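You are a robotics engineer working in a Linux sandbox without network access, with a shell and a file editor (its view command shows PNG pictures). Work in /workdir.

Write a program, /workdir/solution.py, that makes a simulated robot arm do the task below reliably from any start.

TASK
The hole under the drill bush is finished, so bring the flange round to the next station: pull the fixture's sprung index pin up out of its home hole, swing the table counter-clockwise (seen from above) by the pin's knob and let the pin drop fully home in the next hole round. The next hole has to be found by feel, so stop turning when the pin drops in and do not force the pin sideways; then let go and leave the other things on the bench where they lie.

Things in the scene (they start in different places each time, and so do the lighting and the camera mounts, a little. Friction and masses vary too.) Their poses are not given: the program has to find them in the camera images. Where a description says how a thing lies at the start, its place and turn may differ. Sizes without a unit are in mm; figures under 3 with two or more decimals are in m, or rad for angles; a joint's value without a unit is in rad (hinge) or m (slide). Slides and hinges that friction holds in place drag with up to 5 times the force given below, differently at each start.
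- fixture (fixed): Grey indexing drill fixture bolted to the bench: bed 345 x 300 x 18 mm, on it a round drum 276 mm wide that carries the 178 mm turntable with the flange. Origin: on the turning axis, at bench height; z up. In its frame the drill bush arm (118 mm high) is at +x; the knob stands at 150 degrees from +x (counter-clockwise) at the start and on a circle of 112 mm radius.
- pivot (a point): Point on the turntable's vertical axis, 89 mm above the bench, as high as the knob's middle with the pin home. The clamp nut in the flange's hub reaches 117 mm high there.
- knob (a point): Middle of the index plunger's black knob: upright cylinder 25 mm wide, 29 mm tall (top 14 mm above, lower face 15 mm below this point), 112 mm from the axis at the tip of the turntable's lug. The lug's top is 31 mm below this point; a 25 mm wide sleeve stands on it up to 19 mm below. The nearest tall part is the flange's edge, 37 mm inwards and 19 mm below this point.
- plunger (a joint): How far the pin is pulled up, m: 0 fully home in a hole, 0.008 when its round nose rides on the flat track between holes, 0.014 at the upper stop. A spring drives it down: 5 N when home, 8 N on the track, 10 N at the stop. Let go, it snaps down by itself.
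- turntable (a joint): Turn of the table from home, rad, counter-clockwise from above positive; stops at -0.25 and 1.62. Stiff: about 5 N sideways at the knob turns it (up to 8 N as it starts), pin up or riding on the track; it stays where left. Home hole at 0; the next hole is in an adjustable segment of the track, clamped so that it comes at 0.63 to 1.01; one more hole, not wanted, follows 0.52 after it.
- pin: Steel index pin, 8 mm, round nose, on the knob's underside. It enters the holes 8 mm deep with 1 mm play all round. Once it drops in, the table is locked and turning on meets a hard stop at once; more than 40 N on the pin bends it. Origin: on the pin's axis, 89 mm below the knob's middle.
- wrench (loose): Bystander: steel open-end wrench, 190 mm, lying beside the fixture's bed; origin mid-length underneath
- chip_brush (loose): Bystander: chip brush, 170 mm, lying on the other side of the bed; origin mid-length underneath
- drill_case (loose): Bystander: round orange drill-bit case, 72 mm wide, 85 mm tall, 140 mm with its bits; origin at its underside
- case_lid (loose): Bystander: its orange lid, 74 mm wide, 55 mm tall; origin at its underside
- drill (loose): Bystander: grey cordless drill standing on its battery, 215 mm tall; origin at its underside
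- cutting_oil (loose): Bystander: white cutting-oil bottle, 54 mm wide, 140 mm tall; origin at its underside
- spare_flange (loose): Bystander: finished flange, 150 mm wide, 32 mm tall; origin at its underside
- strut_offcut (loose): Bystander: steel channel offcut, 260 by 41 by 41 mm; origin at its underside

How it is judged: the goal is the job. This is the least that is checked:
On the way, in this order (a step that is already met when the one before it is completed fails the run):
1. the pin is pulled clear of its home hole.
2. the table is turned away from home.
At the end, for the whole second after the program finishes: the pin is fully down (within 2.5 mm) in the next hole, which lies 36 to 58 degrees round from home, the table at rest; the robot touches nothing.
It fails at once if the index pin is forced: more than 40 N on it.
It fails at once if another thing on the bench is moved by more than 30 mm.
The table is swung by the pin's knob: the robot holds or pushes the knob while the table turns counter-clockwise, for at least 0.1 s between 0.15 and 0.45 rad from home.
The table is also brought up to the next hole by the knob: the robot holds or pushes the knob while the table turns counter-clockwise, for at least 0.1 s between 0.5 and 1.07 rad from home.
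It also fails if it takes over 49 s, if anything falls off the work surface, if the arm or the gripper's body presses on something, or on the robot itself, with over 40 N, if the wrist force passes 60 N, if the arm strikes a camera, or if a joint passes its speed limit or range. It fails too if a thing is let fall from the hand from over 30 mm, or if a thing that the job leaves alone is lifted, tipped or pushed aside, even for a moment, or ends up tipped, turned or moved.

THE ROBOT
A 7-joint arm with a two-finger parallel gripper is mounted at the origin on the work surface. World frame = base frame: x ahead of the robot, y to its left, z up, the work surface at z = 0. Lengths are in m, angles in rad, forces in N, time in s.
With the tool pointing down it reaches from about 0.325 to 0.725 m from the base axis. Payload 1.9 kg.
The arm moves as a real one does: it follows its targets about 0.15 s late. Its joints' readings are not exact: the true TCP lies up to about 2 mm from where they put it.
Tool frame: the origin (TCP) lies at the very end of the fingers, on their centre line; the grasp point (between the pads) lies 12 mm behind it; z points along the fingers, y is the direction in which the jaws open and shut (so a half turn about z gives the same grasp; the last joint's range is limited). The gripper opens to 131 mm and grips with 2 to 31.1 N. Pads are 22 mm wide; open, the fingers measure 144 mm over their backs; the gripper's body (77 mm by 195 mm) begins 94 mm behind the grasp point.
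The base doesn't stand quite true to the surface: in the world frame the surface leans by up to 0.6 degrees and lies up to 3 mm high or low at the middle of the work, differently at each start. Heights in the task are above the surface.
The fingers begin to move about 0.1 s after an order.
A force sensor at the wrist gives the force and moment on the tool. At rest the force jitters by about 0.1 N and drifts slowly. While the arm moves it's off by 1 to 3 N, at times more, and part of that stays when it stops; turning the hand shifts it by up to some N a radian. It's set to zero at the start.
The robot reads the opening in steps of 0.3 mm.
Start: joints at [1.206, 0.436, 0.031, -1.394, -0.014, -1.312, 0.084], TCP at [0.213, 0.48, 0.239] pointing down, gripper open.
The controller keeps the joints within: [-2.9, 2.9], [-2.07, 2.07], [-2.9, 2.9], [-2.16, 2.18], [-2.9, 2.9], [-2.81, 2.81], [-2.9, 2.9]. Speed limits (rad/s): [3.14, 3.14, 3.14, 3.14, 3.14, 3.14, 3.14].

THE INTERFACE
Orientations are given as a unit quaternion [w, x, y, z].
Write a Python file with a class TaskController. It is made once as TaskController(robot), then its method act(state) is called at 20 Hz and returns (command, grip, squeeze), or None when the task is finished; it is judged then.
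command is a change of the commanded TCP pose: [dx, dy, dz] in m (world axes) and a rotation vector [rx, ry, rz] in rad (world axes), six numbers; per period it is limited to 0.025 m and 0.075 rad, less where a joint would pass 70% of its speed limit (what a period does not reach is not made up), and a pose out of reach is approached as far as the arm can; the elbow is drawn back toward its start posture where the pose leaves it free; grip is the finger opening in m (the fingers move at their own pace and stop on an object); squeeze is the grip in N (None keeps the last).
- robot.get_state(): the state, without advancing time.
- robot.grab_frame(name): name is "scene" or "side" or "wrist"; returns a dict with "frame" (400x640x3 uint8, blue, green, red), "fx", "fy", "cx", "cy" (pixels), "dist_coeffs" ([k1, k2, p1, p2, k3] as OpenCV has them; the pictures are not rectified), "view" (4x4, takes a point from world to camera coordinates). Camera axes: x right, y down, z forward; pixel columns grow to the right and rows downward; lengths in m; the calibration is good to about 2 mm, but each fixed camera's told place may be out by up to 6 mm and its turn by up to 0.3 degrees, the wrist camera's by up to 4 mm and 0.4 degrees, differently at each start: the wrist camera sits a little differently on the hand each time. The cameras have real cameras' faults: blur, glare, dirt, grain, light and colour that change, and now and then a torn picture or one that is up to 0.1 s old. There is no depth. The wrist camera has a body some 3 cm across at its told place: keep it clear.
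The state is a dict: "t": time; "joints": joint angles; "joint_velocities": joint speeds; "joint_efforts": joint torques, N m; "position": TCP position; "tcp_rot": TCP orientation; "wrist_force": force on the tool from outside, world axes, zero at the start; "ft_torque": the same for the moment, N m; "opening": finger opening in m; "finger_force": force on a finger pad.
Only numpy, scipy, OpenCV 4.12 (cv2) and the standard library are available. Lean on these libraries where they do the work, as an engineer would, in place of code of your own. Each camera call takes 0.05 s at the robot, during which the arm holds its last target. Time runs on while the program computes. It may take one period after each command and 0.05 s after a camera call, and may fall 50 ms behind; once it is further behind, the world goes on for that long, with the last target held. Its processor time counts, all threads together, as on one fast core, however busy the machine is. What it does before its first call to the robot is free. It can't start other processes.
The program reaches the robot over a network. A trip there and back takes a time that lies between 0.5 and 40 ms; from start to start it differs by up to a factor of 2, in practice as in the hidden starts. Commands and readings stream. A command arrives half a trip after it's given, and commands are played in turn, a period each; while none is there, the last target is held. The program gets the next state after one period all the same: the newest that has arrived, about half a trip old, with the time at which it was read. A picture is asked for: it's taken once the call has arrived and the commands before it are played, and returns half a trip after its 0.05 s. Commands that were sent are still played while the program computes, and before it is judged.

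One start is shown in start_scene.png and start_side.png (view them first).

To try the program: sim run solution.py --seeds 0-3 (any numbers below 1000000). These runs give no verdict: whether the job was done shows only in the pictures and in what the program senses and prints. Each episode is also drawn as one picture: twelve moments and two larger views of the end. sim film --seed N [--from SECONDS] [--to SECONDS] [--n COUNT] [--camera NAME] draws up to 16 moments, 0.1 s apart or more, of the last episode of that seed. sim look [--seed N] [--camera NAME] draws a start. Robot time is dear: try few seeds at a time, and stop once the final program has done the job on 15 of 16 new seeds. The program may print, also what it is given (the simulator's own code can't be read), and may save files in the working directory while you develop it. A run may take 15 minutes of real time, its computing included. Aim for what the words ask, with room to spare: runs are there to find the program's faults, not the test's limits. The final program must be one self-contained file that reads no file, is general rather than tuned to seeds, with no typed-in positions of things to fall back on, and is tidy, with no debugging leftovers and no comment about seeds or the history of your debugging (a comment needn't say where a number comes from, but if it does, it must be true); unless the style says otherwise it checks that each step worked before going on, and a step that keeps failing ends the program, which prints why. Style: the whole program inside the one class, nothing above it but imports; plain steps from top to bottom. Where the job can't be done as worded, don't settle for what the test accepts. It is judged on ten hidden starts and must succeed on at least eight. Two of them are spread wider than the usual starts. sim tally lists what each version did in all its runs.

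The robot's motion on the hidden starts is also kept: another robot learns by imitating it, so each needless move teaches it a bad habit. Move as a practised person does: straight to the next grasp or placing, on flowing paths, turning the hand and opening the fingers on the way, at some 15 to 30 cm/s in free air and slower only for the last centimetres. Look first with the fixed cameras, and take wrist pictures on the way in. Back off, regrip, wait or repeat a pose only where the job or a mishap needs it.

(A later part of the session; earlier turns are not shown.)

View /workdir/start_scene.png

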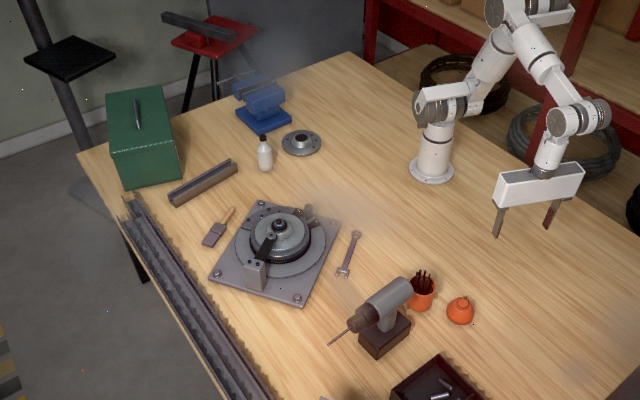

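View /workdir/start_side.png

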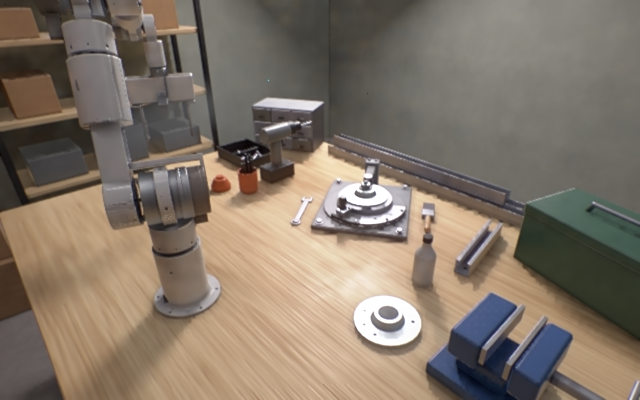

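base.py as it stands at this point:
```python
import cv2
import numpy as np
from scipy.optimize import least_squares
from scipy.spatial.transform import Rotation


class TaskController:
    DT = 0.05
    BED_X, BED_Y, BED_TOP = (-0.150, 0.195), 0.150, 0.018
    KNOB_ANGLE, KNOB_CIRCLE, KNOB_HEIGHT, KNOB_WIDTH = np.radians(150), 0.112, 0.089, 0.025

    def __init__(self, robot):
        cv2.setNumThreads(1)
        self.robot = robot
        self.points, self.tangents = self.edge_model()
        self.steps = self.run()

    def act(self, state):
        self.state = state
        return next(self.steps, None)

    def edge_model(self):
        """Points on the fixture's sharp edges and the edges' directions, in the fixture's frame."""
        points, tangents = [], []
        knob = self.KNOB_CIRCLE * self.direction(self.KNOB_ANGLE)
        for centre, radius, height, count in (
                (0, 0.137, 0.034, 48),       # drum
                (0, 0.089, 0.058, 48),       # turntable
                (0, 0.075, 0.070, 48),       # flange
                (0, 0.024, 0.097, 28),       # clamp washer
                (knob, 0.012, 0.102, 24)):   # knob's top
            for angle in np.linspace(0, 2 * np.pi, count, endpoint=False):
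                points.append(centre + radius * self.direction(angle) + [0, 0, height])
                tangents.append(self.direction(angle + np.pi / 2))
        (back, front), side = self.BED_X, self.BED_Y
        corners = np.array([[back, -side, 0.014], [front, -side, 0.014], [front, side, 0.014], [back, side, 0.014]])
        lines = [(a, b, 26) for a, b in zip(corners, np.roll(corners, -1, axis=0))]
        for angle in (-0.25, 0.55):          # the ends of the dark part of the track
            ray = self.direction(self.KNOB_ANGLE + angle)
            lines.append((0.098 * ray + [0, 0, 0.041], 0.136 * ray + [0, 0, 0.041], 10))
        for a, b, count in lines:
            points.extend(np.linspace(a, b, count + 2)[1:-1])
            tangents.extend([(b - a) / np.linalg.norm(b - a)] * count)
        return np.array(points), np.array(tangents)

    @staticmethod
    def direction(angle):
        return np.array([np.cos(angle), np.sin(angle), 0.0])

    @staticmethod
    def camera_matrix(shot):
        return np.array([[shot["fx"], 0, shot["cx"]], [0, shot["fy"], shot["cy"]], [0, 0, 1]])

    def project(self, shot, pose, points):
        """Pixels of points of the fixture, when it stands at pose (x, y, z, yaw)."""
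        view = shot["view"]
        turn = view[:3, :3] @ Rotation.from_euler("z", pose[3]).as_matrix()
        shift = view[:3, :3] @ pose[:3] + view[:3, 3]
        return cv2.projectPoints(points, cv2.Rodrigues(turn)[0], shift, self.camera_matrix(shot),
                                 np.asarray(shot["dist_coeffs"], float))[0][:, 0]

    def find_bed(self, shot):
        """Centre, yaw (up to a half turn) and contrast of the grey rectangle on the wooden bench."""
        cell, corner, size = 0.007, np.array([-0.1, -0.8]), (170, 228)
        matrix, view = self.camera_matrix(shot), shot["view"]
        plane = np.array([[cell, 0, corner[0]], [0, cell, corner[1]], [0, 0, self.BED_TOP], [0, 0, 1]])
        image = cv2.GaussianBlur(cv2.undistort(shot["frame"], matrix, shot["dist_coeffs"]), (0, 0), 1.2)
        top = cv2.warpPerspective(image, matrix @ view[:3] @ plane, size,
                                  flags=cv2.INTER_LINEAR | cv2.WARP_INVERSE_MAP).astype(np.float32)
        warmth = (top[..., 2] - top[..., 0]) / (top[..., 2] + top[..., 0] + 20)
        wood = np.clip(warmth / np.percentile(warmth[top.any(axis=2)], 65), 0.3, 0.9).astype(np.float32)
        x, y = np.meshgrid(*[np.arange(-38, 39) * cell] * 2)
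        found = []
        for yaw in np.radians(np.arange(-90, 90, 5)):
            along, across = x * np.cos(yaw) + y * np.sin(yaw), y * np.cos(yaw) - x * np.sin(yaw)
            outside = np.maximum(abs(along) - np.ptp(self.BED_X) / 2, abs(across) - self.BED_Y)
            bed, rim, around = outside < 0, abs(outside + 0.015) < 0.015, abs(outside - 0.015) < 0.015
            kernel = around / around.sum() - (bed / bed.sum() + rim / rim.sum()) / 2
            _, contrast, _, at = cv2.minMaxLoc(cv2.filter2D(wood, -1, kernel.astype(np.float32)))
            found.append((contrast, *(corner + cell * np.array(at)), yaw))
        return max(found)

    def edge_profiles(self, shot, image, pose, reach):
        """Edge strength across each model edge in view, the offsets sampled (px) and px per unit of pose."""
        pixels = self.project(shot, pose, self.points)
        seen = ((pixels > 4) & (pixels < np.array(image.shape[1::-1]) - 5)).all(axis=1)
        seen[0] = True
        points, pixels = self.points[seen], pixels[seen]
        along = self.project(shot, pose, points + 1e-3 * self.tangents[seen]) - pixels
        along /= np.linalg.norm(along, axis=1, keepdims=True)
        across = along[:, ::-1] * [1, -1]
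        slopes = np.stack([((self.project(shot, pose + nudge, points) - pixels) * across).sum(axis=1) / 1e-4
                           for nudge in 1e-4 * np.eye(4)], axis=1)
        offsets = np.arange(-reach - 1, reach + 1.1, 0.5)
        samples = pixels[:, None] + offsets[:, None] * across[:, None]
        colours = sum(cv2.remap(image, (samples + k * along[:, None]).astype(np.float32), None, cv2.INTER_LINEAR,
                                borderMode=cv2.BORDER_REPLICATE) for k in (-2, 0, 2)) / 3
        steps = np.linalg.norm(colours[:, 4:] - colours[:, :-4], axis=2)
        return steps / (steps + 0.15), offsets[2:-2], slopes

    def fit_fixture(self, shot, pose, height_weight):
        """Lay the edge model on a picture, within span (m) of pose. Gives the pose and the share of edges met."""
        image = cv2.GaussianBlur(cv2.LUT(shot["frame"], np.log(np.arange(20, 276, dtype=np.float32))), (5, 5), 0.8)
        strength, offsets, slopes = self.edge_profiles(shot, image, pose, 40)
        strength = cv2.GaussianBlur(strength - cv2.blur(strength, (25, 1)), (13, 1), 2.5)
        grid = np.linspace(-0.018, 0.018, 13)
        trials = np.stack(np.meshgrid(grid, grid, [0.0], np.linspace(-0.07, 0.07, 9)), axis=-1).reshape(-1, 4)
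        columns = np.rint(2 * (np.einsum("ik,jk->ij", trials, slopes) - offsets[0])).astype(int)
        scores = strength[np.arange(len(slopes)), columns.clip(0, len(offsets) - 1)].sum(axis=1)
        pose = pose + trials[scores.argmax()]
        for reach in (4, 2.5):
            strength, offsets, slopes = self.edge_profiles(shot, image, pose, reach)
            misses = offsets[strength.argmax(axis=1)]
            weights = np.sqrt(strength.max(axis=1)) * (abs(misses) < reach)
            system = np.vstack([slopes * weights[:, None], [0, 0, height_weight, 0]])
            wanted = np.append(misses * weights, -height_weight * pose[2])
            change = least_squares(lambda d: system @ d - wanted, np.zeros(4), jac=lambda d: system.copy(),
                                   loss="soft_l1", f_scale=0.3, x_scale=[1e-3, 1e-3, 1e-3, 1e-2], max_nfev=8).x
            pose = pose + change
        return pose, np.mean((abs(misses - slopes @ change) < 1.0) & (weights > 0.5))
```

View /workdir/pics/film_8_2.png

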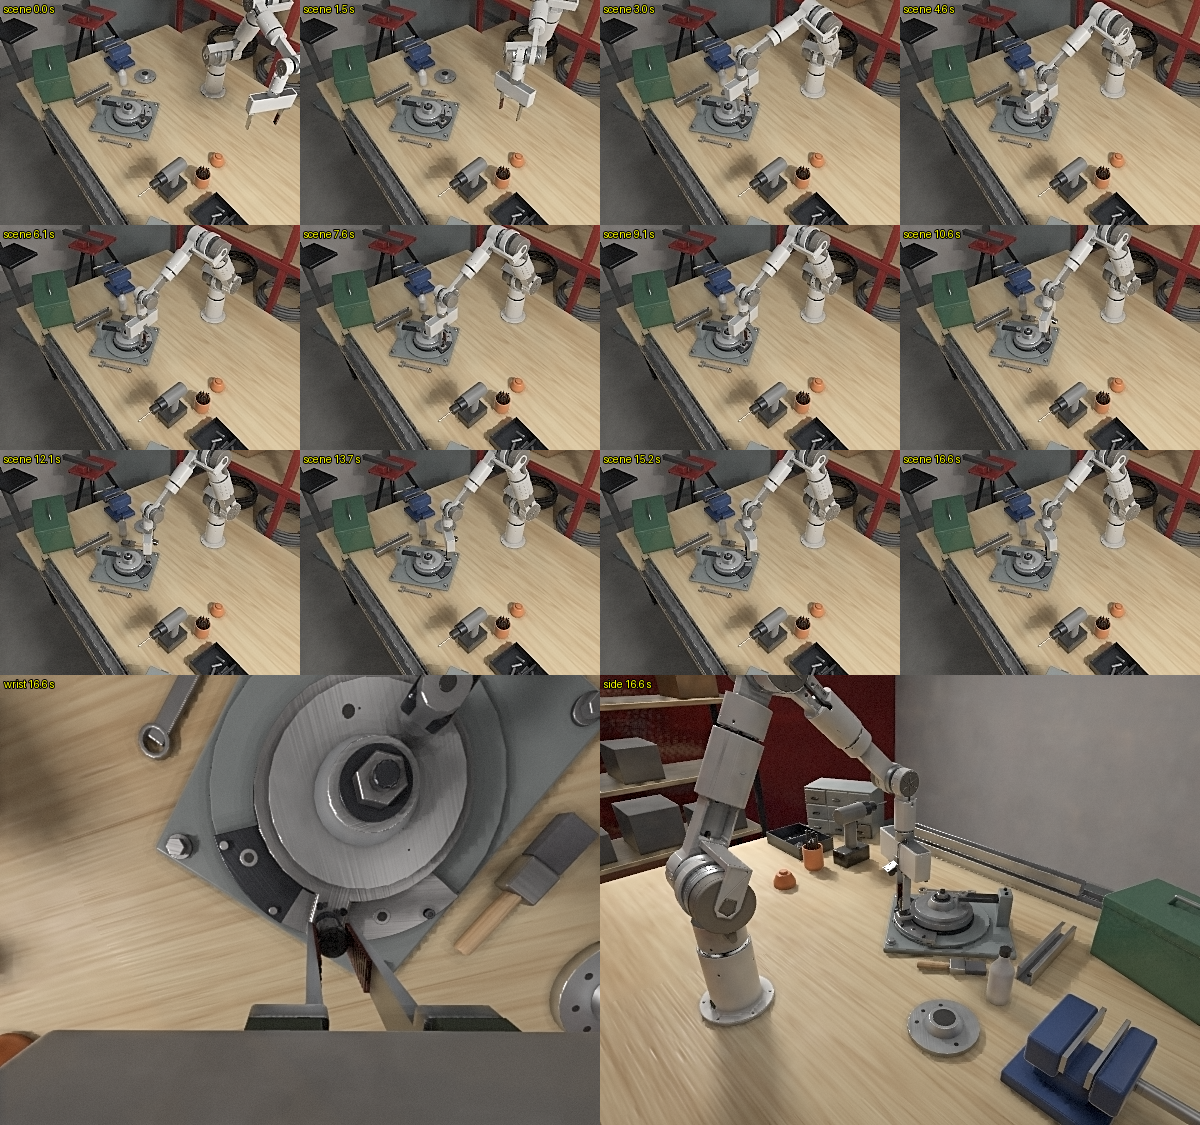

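```bash
cd /workdir; cat > solution.py <<'E'
import cv2
import numpy as np
from scipy.optimize import least_squares
from scipy.spatial.transform import Rotation


class TaskController:
    """Indexes the drill fixture: pull the pin, swing the table by its knob, feel the pin into the next hole.

    run() lists the steps. A step is a generator that yields one command a period and raises RuntimeError
    when it cannot be done. A pose of the fixture is (x, y, z, yaw). Units are m, rad, N and s.
    """

    PERIOD = 0.05
    LAG = 0.19              # from giving a command to reading its effect
    DEADLINE = 44.0

    BED_BACK, BED_FRONT, BED_SIDE, BED_TOP = -0.150, 0.195, 0.150, 0.018
    KNOB_ANGLE, KNOB_CIRCLE, KNOB_WIDTH = np.radians(150), 0.112, 0.025
    GRASP_HEIGHT = 0.082    # finger tips 7 mm below the knob's middle, well above the sleeve
    OPENING, SQUEEZE = 0.056, 30.0

    PIN_HELD, PIN_CLEAR, PIN_ON_TRACK, PIN_CAUGHT, PIN_HOME = 0.0115, 0.009, 0.008, 0.003, 0.002
    FIRST_TURN, LAST_TURN = 0.57, 1.06      # the next hole lies between these
    SWING_SPEED, SEARCH_SPEED, CREEP_SPEED = 0.055, 0.022, 0.008
    MOST_PUSH = 48.0

    def __init__(self, robot):
        cv2.setNumThreads(1)
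        self.robot = robot
        self.points, self.tangents = self.edge_model()
        self.steps = self.run()

    def act(self, state):
        self.state = state
        return next(self.steps, None)

    # ---------------------------------------------------------------- the job

    def run(self):
        self.target = self.state["position"].copy()
        self.yaw = Rotation.from_quat(self.state["tcp_rot"], scalar_first=True).as_euler("xyz")[2]
        self.grip = self.state["opening"]
        self.sent = [(self.state["t"], *self.target)]
        try:
            self.locate_fixture()
            yield from self.take_knob_and_pull()
            yield from self.leave_home()
            yield from self.find_next_hole()
        except RuntimeError as failure:
            print("Stopped:", failure)
        if self.grip < self.KNOB_WIDTH:
            yield from self.let_go()

    def locate_fixture(self):
        """Find the bed in a fixed camera; the edge model tells which of its ends is which."""
        for camera in ("scene", "scene", "side", "scene"):
            shot = self.robot.grab_frame(camera)
            contrast, x, y, yaw = self.find_bed(shot)
            fits = []
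            for heading in (yaw, yaw + np.pi):
                axis = [x, y, 0] - (self.BED_BACK + self.BED_FRONT) / 2 * self.direction(heading)
                fits.append(self.fit_fixture(shot, np.append(axis, heading), height_weight=1e4))
            self.pose, match = max(fits, key=lambda fit: fit[1])
            if contrast > 0.15 and match > 0.5:
                return
        raise RuntimeError("the fixture was not found in the fixed cameras")

    def take_knob_and_pull(self):
        for _ in range(3):
            if (yield from self.reach_knob()) and (yield from self.grip_knob()) and (yield from self.pull_pin()):
                return
            yield from self.let_go()
        raise RuntimeError("the knob could not be gripped and pulled up in three tries")

    def reach_knob(self):
        """One sweep over and down round the knob, steered by wrist pictures on the way down."""
        start, goal = np.append(self.expected_position(), self.yaw), self.grasp_pose()
        start_grip, rest_force = self.grip, self.state["wrist_force"]
        travel = max(np.linalg.norm((goal - start)[:2]) / 0.2, abs(goal[3] - start[3]) / 0.88, 0.7)
        descent = 1.6
        look_heights, fits, sure, planned = [0.170, 0.143, 0.120], [], False, start
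        for t in np.arange(self.PERIOD, travel + descent - 0.55, self.PERIOD):
            goal += 0.3 * (self.grasp_pose() - goal)
            across = self.ease(t / travel)
            left = 1 - np.clip((t - travel + 0.7) / descent, 0, 1)
            down = 1 - left ** 3 * (4 - 3 * left)
            error = planned[:3] - self.expected_position()
            step = start + (goal - start) * [across, across, down, across] - planned
            planned = planned + step
            self.grip = start_grip + (self.OPENING - start_grip) * across
            yield self.command(self.target + step[:3] + 0.12 * error, planned[3])
            if np.linalg.norm(self.state["wrist_force"] - rest_force) > 15:
                print("The hand met something on its way to the knob")
                return False
            if look_heights and planned[2] < look_heights[0]:
                look_heights.pop(0)
                sure = self.look_closely(fits, sure)
                if not look_heights and not (sure or any(self.look_closely(fits, False) for _ in range(4))):
                    print("The wrist pictures do not agree on where the knob is")
                    return False
        return True

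    def look_closely(self, fits, sure):
        """Improve the fixture's pose from a wrist picture. It is sure once two pictures agree on it."""
        pose, match = self.fit_fixture(self.robot.grab_frame("wrist"), self.pose, height_weight=300)
        if match < 0.4:
            return sure
        agrees = any(np.linalg.norm((pose - fit) * [1, 1, 0.5, self.KNOB_CIRCLE]) < 0.003 for fit in fits)
        fits.append(pose)
        if agrees or not sure:
            self.pose = pose
        return agrees or sure

    def grip_knob(self):
        """Close on the knob, and take where the hand ends up as home for the turn and for the pin's lift."""
        self.grip = 0.0
        for _ in range(3):      # the fingers are not yet at the knob
            yield self.command(self.target, self.yaw)
        self.tare, self.bias = self.state["wrist_force"], self.target - self.state["position"]
        for _ in range(15):
            yield self.command(self.target, self.yaw)
            if self.state["finger_force"] > self.SQUEEZE / 2:
                break
        self.home_angle, self.home_yaw = self.pose[3] + self.KNOB_ANGLE, self.yaw
        self.centre = self.state["position"] - self.KNOB_CIRCLE * self.direction(self.home_angle)
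        self.arc, self.radius, self.height, self.speed = 0.0, self.KNOB_CIRCLE, 0.0, 0.0
        if not self.holding():
            print("The fingers did not close on the knob")
        return self.holding()

    def pull_pin(self):
        """Lift until the pin is clear of its hole and its spring hangs on the hand."""
        for _ in range(40):
            _, lift, (_, _, support) = self.feel()
            if lift > self.PIN_CLEAR and support < -3 and self.holding():
                return True
            if support < -25:
                break
            yield self.guide(0.0, self.rise_to(self.PIN_HELD))
        print("The pin did not come up")
        return False

    def leave_home(self):
        """Start the swing with the pin held up, pushing only while it is clear."""
        while True:
            turn, lift, (_, ahead, _) = self.feel()
            if turn > 0.12:
                return
            self.check_swing()
            if -ahead > self.MOST_PUSH:
                raise RuntimeError("the table does not turn away from home")
            speed = self.SWING_SPEED if -ahead < 25 else self.SEARCH_SPEED
            yield self.guide(speed if lift > self.PIN_ON_TRACK else 0.0, self.rise_to(self.PIN_HELD))

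    def find_next_hole(self):
        for _ in range(3):
            yield from self.ride_track()
            if (yield from self.seat_pin()):
                turn = self.feel()[0]
                if not self.FIRST_TURN < turn < self.LAST_TURN + 0.03:
                    raise RuntimeError(f"the pin went down at {turn:.2f} rad, which is not the next hole")
                print(f"The pin is home in the next hole, {np.degrees(turn):.0f} degrees round")
                return
        raise RuntimeError("the table is blocked, but the pin does not go home")

    def ride_track(self):
        """Swing on with the pin resting on the track, until it has dropped in or the table is blocked.

        The hand is commanded a little below where the pin is, so it follows the pin down at once, and that
        margin is trimmed until the hand rests lightly on the knob. Past the last place the hole can be, it
        searches back.
        """
        margin = self.expected_position()[2] - self.centre[2] - self.height + 0.001
        sense, drag = 1, 8.0
        while True:
            turn, lift, (_, ahead, support) = self.feel()
            push = -sense * ahead
            if turn < 0.5:
                drag = max(drag, push)
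            if lift < self.PIN_CAUGHT or push > min(drag + 20, self.MOST_PUSH):
                self.free_push = drag
                return
            self.check_swing()
            if turn > self.LAST_TURN or turn < self.FIRST_TURN:
                sense = -1 if turn > self.LAST_TURN else 1
            dropping = turn > 0.5 and lift < self.PIN_ON_TRACK - 0.001 and support < -3.5
            speed = np.interp(turn, [0.28, 0.42], [self.SWING_SPEED, self.SEARCH_SPEED])
            margin += np.clip(1.5 - support, -10, 7) * 0.0005 * self.PERIOD
            rise = min(lift, self.PIN_ON_TRACK) - margin - self.height
            yield self.guide(sense * (self.CREEP_SPEED if dropping else speed), rise)

    def seat_pin(self):
        """Take the sideways push off the pin and lower it until it no longer hangs on the hand."""
        self.speed = 0.0
        for _ in range(40):
            turn, lift, (_, _, support) = self.feel()
            lead = self.arc - self.KNOB_CIRCLE * turn
            if lift < self.PIN_HOME and support > -3 and abs(lead) < 0.002:
                return True
            self.arc -= np.clip(0.4 * lead, -0.003, 0.003)
            yield self.guide(0.0, self.rise_to(-0.001) if support < 3 else 0.0)
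        return False

    def let_go(self):
        """Open the fingers and, once they are off the knob, rise clear of it."""
        self.grip = self.OPENING
        for _ in range(20):
            yield self.command(self.target, self.yaw)
            if self.state["opening"] > self.KNOB_WIDTH + 0.008:
                break
        else:
            print("Stopped: the fingers do not open")
            return
        start = self.target
        for share in np.linspace(0, 1, 17)[1:]:
            yield self.command(start + [0, 0, 0.095 * self.ease(share)], self.yaw)
        for _ in range(3):
            yield self.command(self.target, self.yaw)

    # ---------------------------------------------------------------- moving and feeling

    def command(self, position, yaw):
        """The period's command towards a pose of the hand, which keeps pointing down."""
        step = position - self.target
        step *= 0.02 / max(np.linalg.norm(step), 0.02)
        turn = np.clip(yaw - self.yaw, -0.07, 0.07)
        self.target, self.yaw = self.target + step, self.yaw + turn
        self.sent.append((self.state["t"], *self.target))
        return np.array([*step, 0, 0, turn]), self.grip, self.SQUEEZE

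    def expected_position(self):
        """Where the TCP will be when the commands under way have taken effect."""
        times, *axes = np.transpose(self.sent[-12:])
        followed = [np.interp(self.state["t"] - self.LAG, times, axis) for axis in axes]
        return self.state["position"] + self.target - followed

    def grasp_pose(self):
        """TCP position and yaw at the knob: jaws along its circle, wrist camera over the table."""
        angle = self.pose[3] + self.KNOB_ANGLE
        x, y, _ = self.pose[:3] + self.KNOB_CIRCLE * self.direction(angle)
        yaw = self.yaw + self.wrap(angle - np.pi - self.yaw)
        # The seen height and the nominal one are about equally good, so they are averaged.
        return np.array([x, y, self.GRASP_HEIGHT + np.clip(self.pose[2] / 2, -0.004, 0.004), yaw])

    def feel(self):
        """The table's turn, the pin's lift, and the force on the hand: outward, counter-clockwise and up."""
        x, y, lift = self.state["position"] - self.centre
        angle = np.arctan2(y, x)
        force = Rotation.from_euler("z", -angle).apply(self.state["wrist_force"] - self.tare)
        return self.wrap(angle - self.home_angle), lift, force

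    def holding(self):
        return abs(self.state["opening"] - self.KNOB_WIDTH) < 0.004

    def check_swing(self):
        if not self.holding():
            raise RuntimeError("the knob slipped out of the fingers")
        if self.state["t"] > self.DEADLINE:
            raise RuntimeError("the next hole was not found in time")

    def rise_to(self, lift):
        return 0.25 * (lift - (self.expected_position()[2] - self.centre[2]))

    def guide(self, speed, rise):
        """Lead the knob along its circle at a speed and raise it by a step, giving way to radial force.

        The arm is springy, so its target runs ahead of a stiff table. That lead is laid along the tangent
        at the knob, and the hand turns with the table and not with the target.
        """
        turn, _, (outward, _, _) = self.feel()
        self.speed += np.clip(speed - self.speed, -0.012, 0.012)
        self.arc += self.speed * self.PERIOD
        self.radius += 0.0004 * outward * self.PERIOD
        self.height += np.clip(rise, -0.0012, 0.0015)
        turn += np.clip(self.arc / self.KNOB_CIRCLE - turn, -0.04, 0.04)
        local = [self.radius, self.arc - self.KNOB_CIRCLE * turn, self.height]
        position = self.centre + self.bias + Rotation.from_euler("z", self.home_angle + turn).apply(local)
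        return self.command(position, self.home_yaw + turn)

    @staticmethod
    def ease(share, ramp=0.35):
        """Share of the way covered after a share of the time, with even acceleration at both ends."""
        share = np.clip(share, 0, 1)
        near = min(share, 1 - share)
        way = (near ** 2 / (2 * ramp) if near < ramp else near - ramp / 2) / (1 - ramp)
        return way if share < 0.5 else 1 - way

    @staticmethod
    def direction(angle):
        return np.array([np.cos(angle), np.sin(angle), 0.0])

    @staticmethod
    def wrap(angle):
        return (angle + np.pi) % (2 * np.pi) - np.pi

    # ---------------------------------------------------------------- seeing

    def edge_model(self):
        """Points on the fixture's sharp edges and the edges' directions, in the fixture's frame."""
        points, tangents = [], []
        knob = self.KNOB_CIRCLE * self.direction(self.KNOB_ANGLE)
        for centre, radius, height, count in (
                (0, 0.137, 0.034, 48),       # drum
                (0, 0.089, 0.058, 48),       # turntable
                (0, 0.075, 0.070, 48),       # flange
                (0, 0.024, 0.097, 28),       # washer under the clamp nut
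                (knob, 0.012, 0.102, 24)):   # knob's top
            for angle in np.linspace(0, 2 * np.pi, count, endpoint=False):
                points.append(centre + radius * self.direction(angle) + [0, 0, height])
                tangents.append(self.direction(angle + np.pi / 2))
        back, front, side = self.BED_BACK, self.BED_FRONT, self.BED_SIDE
        corners = np.array([[back, -side, 0], [front, -side, 0], [front, side, 0], [back, side, 0]]) + [0, 0, 0.014]
        lines = [(a, b, 26) for a, b in zip(corners, np.roll(corners, -1, axis=0))]
        for angle in (-0.25, 0.55):          # the ends of the dark part of the track
            ray = self.direction(self.KNOB_ANGLE + angle)
            lines.append((0.098 * ray + [0, 0, 0.041], 0.136 * ray + [0, 0, 0.041], 10))
        for a, b, count in lines:
            points.extend(np.linspace(a, b, count + 2)[1:-1])
            tangents.extend([(b - a) / np.linalg.norm(b - a)] * count)
        return np.array(points), np.array(tangents)

    def find_bed(self, shot):
        """Contrast, centre and yaw (up to a half turn) of the best grey rectangle on the wooden bench."""
        cell, corner, size = 0.007, np.array([-0.1, -0.8]), (170, 228)      # a plan of all the arm can reach
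        matrix = self.camera_matrix(shot)
        plane = np.array([[cell, 0, corner[0]], [0, cell, corner[1]], [0, 0, self.BED_TOP], [0, 0, 1]])
        image = cv2.GaussianBlur(cv2.undistort(shot["frame"], matrix, shot["dist_coeffs"]), (0, 0), 1.2)
        plan = cv2.warpPerspective(image, matrix @ shot["view"][:3] @ plane, size,
                                   flags=cv2.INTER_LINEAR | cv2.WARP_INVERSE_MAP).astype(np.float32)
        warmth = (plan[..., 2] - plan[..., 0]) / (plan[..., 2] + plan[..., 0] + 20)
        wood = np.clip(warmth / np.percentile(warmth[plan.any(axis=2)], 65), 0.3, 0.9).astype(np.float32)
        x, y = np.meshgrid(*[np.arange(-38, 39) * cell] * 2)
        found = []
        for yaw in np.radians(np.arange(-90, 90, 5)):
            along, across = x * np.cos(yaw) + y * np.sin(yaw), y * np.cos(yaw) - x * np.sin(yaw)
            outside = np.maximum(abs(along) - (self.BED_FRONT - self.BED_BACK) / 2, abs(across) - self.BED_SIDE)
            bed, rim, around = outside < 0, abs(outside + 0.015) < 0.015, abs(outside - 0.015) < 0.015
            kernel = around / around.sum() - (bed / bed.sum() + rim / rim.sum()) / 2
            _, contrast, _, at = cv2.minMaxLoc(cv2.filter2D(wood, -1, kernel.astype(np.float32)))
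            found.append((contrast, *(corner + cell * np.array(at)), yaw))
        return max(found)

    def fit_fixture(self, shot, pose, height_weight):
        """Lay the edge model on a picture near a pose. Gives the better pose and the share of edges met.

        A grid search comes first, then robust least squares; height_weight holds the height to the bench's.
        """
        logarithm = np.log(np.arange(20, 276, dtype=np.float32))
        image = cv2.GaussianBlur(cv2.LUT(shot["frame"], logarithm), (5, 5), 0.8)
        if self.in_view(shot, pose).sum() < 100:
            return pose, 0.0
        strength, offsets, slopes = self.edge_profiles(shot, image, pose, 40)
        strength = cv2.GaussianBlur(strength - cv2.blur(strength, (25, 1)), (13, 1), 2.5)
        shifts, turns = np.linspace(-0.018, 0.018, 13), np.linspace(-0.07, 0.07, 9)
        trials = np.stack(np.meshgrid(shifts, shifts, [0.0], turns), axis=-1).reshape(-1, 4)
        columns = np.rint(2 * (np.einsum("ik,jk->ij", trials, slopes) - offsets[0])).astype(int)
        scores = strength[np.arange(len(slopes)), columns.clip(0, len(offsets) - 1)].sum(axis=1)
        pose = pose + trials[scores.argmax()]
        for reach in (4, 2.5):
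            strength, offsets, slopes = self.edge_profiles(shot, image, pose, reach)
            misses = offsets[strength.argmax(axis=1)]
            weights = np.sqrt(strength.max(axis=1)) * (abs(misses) < reach)
            system = np.vstack([slopes * weights[:, None], [0, 0, height_weight, 0]])
            wanted = np.append(misses * weights, -height_weight * pose[2])
            change = least_squares(lambda d: system @ d - wanted, np.zeros(4), jac=lambda d: system.copy(),
                                   loss="soft_l1", f_scale=0.3, x_scale=[1e-3, 1e-3, 1e-3, 1e-2], max_nfev=8).x
            pose = pose + change
        return pose, np.mean((abs(misses - slopes @ change) < 1.0) & (weights > 0.5))

    def edge_profiles(self, shot, image, pose, reach):
        """Edge strength across each model edge in view, the offsets sampled (px), and px per unit of pose."""
        seen = self.in_view(shot, pose)
        points = self.points[seen]
        pixels = self.project(shot, pose, points)
        along = self.project(shot, pose, points + 1e-3 * self.tangents[seen]) - pixels
        along /= np.linalg.norm(along, axis=1, keepdims=True)
        across = along[:, ::-1] * [1, -1]
        slopes = np.stack([((self.project(shot, pose + nudge, points) - pixels) * across).sum(axis=1) / 1e-4
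                           for nudge in 1e-4 * np.eye(4)], axis=1)
        offsets = np.arange(-reach - 1, reach + 1.1, 0.5)
        samples = pixels[:, None] + offsets[:, None] * across[:, None]
        colours = sum(cv2.remap(image, (samples + k * along[:, None]).astype(np.float32), None, cv2.INTER_LINEAR,
                                borderMode=cv2.BORDER_REPLICATE) for k in (-2, 0, 2)) / 3
        steps = np.linalg.norm(colours[:, 4:] - colours[:, :-4], axis=2)
        return steps / (steps + 0.15), offsets[2:-2], slopes

    def in_view(self, shot, pose):
        pixels = self.project(shot, pose, self.points)
        return ((pixels > 4) & (pixels < np.array(shot["frame"].shape[1::-1]) - 5)).all(axis=1)

    def project(self, shot, pose, points):
        """Pixels of points given in the fixture's frame."""
        view = shot["view"]
        turn = view[:3, :3] @ Rotation.from_euler("z", pose[3]).as_matrix()
        shift = view[:3, :3] @ pose[:3] + view[:3, 3]
        return cv2.projectPoints(points, cv2.Rodrigues(turn)[0], shift, self.camera_matrix(shot),
                                 np.asarray(shot["dist_coeffs"], float))[0][:, 0]

    @staticmethod
    def camera_matrix(shot):
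        return np.array([[shot["fx"], 0, shot["cx"]], [0, shot["fy"], shot["cy"]], [0, 0, 1]])
E
sed -i '/self.free_push = drag/d' solution.py
cat > tail.py <<'E'


import pickle, time
_Base = TaskController
class TaskController(_Base):
    def __init__(s, robot):
        super().__init__(robot); s.log=[]; s.pics=[]
    def fit_fixture(s, shot, pose, height_weight):
        r=super().fit_fixture(shot,pose,height_weight); s.pics.append((shot,pose,r,s.state))
        print('fit t=%.2f'%s.state['t'],np.round(r[0],4),round(r[1],2)); return r
    def act(s, st):
        c=super().act(st)
        g=s.steps; names=[]
        while g is not None and getattr(g,'gi_frame',None): names.append(g.gi_code.co_name); g=g.gi_yieldfrom
        e=dict(st,cmd=s.target.copy(),c=c,ph=names[-1] if names else 'end')
        if hasattr(s,'centre'): e.update(feel=s.feel(),arc=s.arc,rad=s.radius,h=s.height)
        s.log.append(e)
        if c is None:
            s.r_end=s.robot.grab_frame('wrist')
            f='d/run_%d.pkl'%int(time.time()*1000); print(f)
            pickle.dump(dict(log=s.log,pics=s.pics,pose=s.pose,end=s.r_end),open(f,'wb'))
        return c
E
cat > show.py <<'E'
import sys,pickle,numpy as np
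for f in sys.argv[1:]:
    d=pickle.load(open(f,'rb'));print(f)
    for l in d['log']:
        if 'feel' in l:
            t,z,F=l['feel'];print('%.2f %-10s s%6.1f lead%5.1f z%5.1f h%5.1f r%5.1f F %5.1f %5.1f %5.1f o%.1f'%(l['t'],l['ph'][:10],t*112,l['arc']*1e3-t*112,z*1e3,l['h']*1e3,l['rad']*1e3-112,*F,l['opening']*1e3))
E
cat solution.py tail.py > dev.py; sim run dev.py --seeds 4-6
```

```text
seed 4: ran (11.18 s, 0.07 s of it while the program computed)
  peaks (forces smoothed over 0.04 s; joint_speed as a share of its limit): {'wrist_N': 15.0, 'joint_speed': 0.24}
  printed:
    fit t=0.00 [ 0.6727  0.0023 -0.     -0.3292] 0.73
    fit t=0.00 [ 0.7151 -0.0129 -0.      2.8194] 0.44
    fit t=2.77 [ 0.6752  0.0045 -0.0049 -0.3198] 0.74
    fit t=2.98 [ 0.6753  0.0046 -0.0047 -0.3186] 0.75
    fit t=3.18 [ 0.6753  0.0045 -0.0045 -0.3188] 0.7
    The pin is home in the next hole, 50 degrees round
    d/run_1799215220996.pkl
seed 5: ran (10.13 s, 0.07 s of it while the program computed)
  peaks (forces smoothed over 0.04 s; joint_speed as a share of its limit): {'wrist_N': 19.25, 'joint_speed': 0.19}
  printed:
    fit t=0.00 [0.6051 0.0017 0.     0.0115] 0.68
    fit t=0.00 [0.6485 0.0048 0.     3.1574] 0.36
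    fit t=2.58 [ 0.6009  0.0011 -0.0062  0.0205] 0.69
    fit t=2.77 [ 0.6009  0.0014 -0.0057  0.0184] 0.65
    fit t=2.98 [ 0.601   0.0015 -0.0056  0.0189] 0.63
    The pin is home in the next hole, 37 degrees round
    d/run_1799215219050.pkl
seed 6: ran (11.42 s, 0.07 s of it while the program computed)
  peaks (forces smoothed over 0.04 s; joint_speed as a share of its limit): {'wrist_N': 19.22, 'joint_speed': 0.24}
  printed:
    fit t=0.00 [ 0.5872  0.0405  0.     -0.0477] 0.67
    fit t=0.00 [ 0.6296  0.0369 -0.      3.1016] 0.42
    fit t=2.37 [ 5.779e-01  4.090e-02 -5.000e-04 -3.220e-02] 0.67
    fit t=2.58 [ 5.777e-01  4.160e-02  5.000e-04 -3.130e-02] 0.69
    fit t=2.77 [ 0.5777  0.0416  0.0007 -0.0305] 0.66
    The pin is home in the next hole, 59 degrees round
    d/run_1799215221894.pkl
seed 4 drawn, picture: /workdir/pics/film_11_4.png
seed 5 drawn, picture: /workdir/pics/film_11_5.png
seed 6 drawn, picture: /workdir/pics/film_11_6.png
3 run
```

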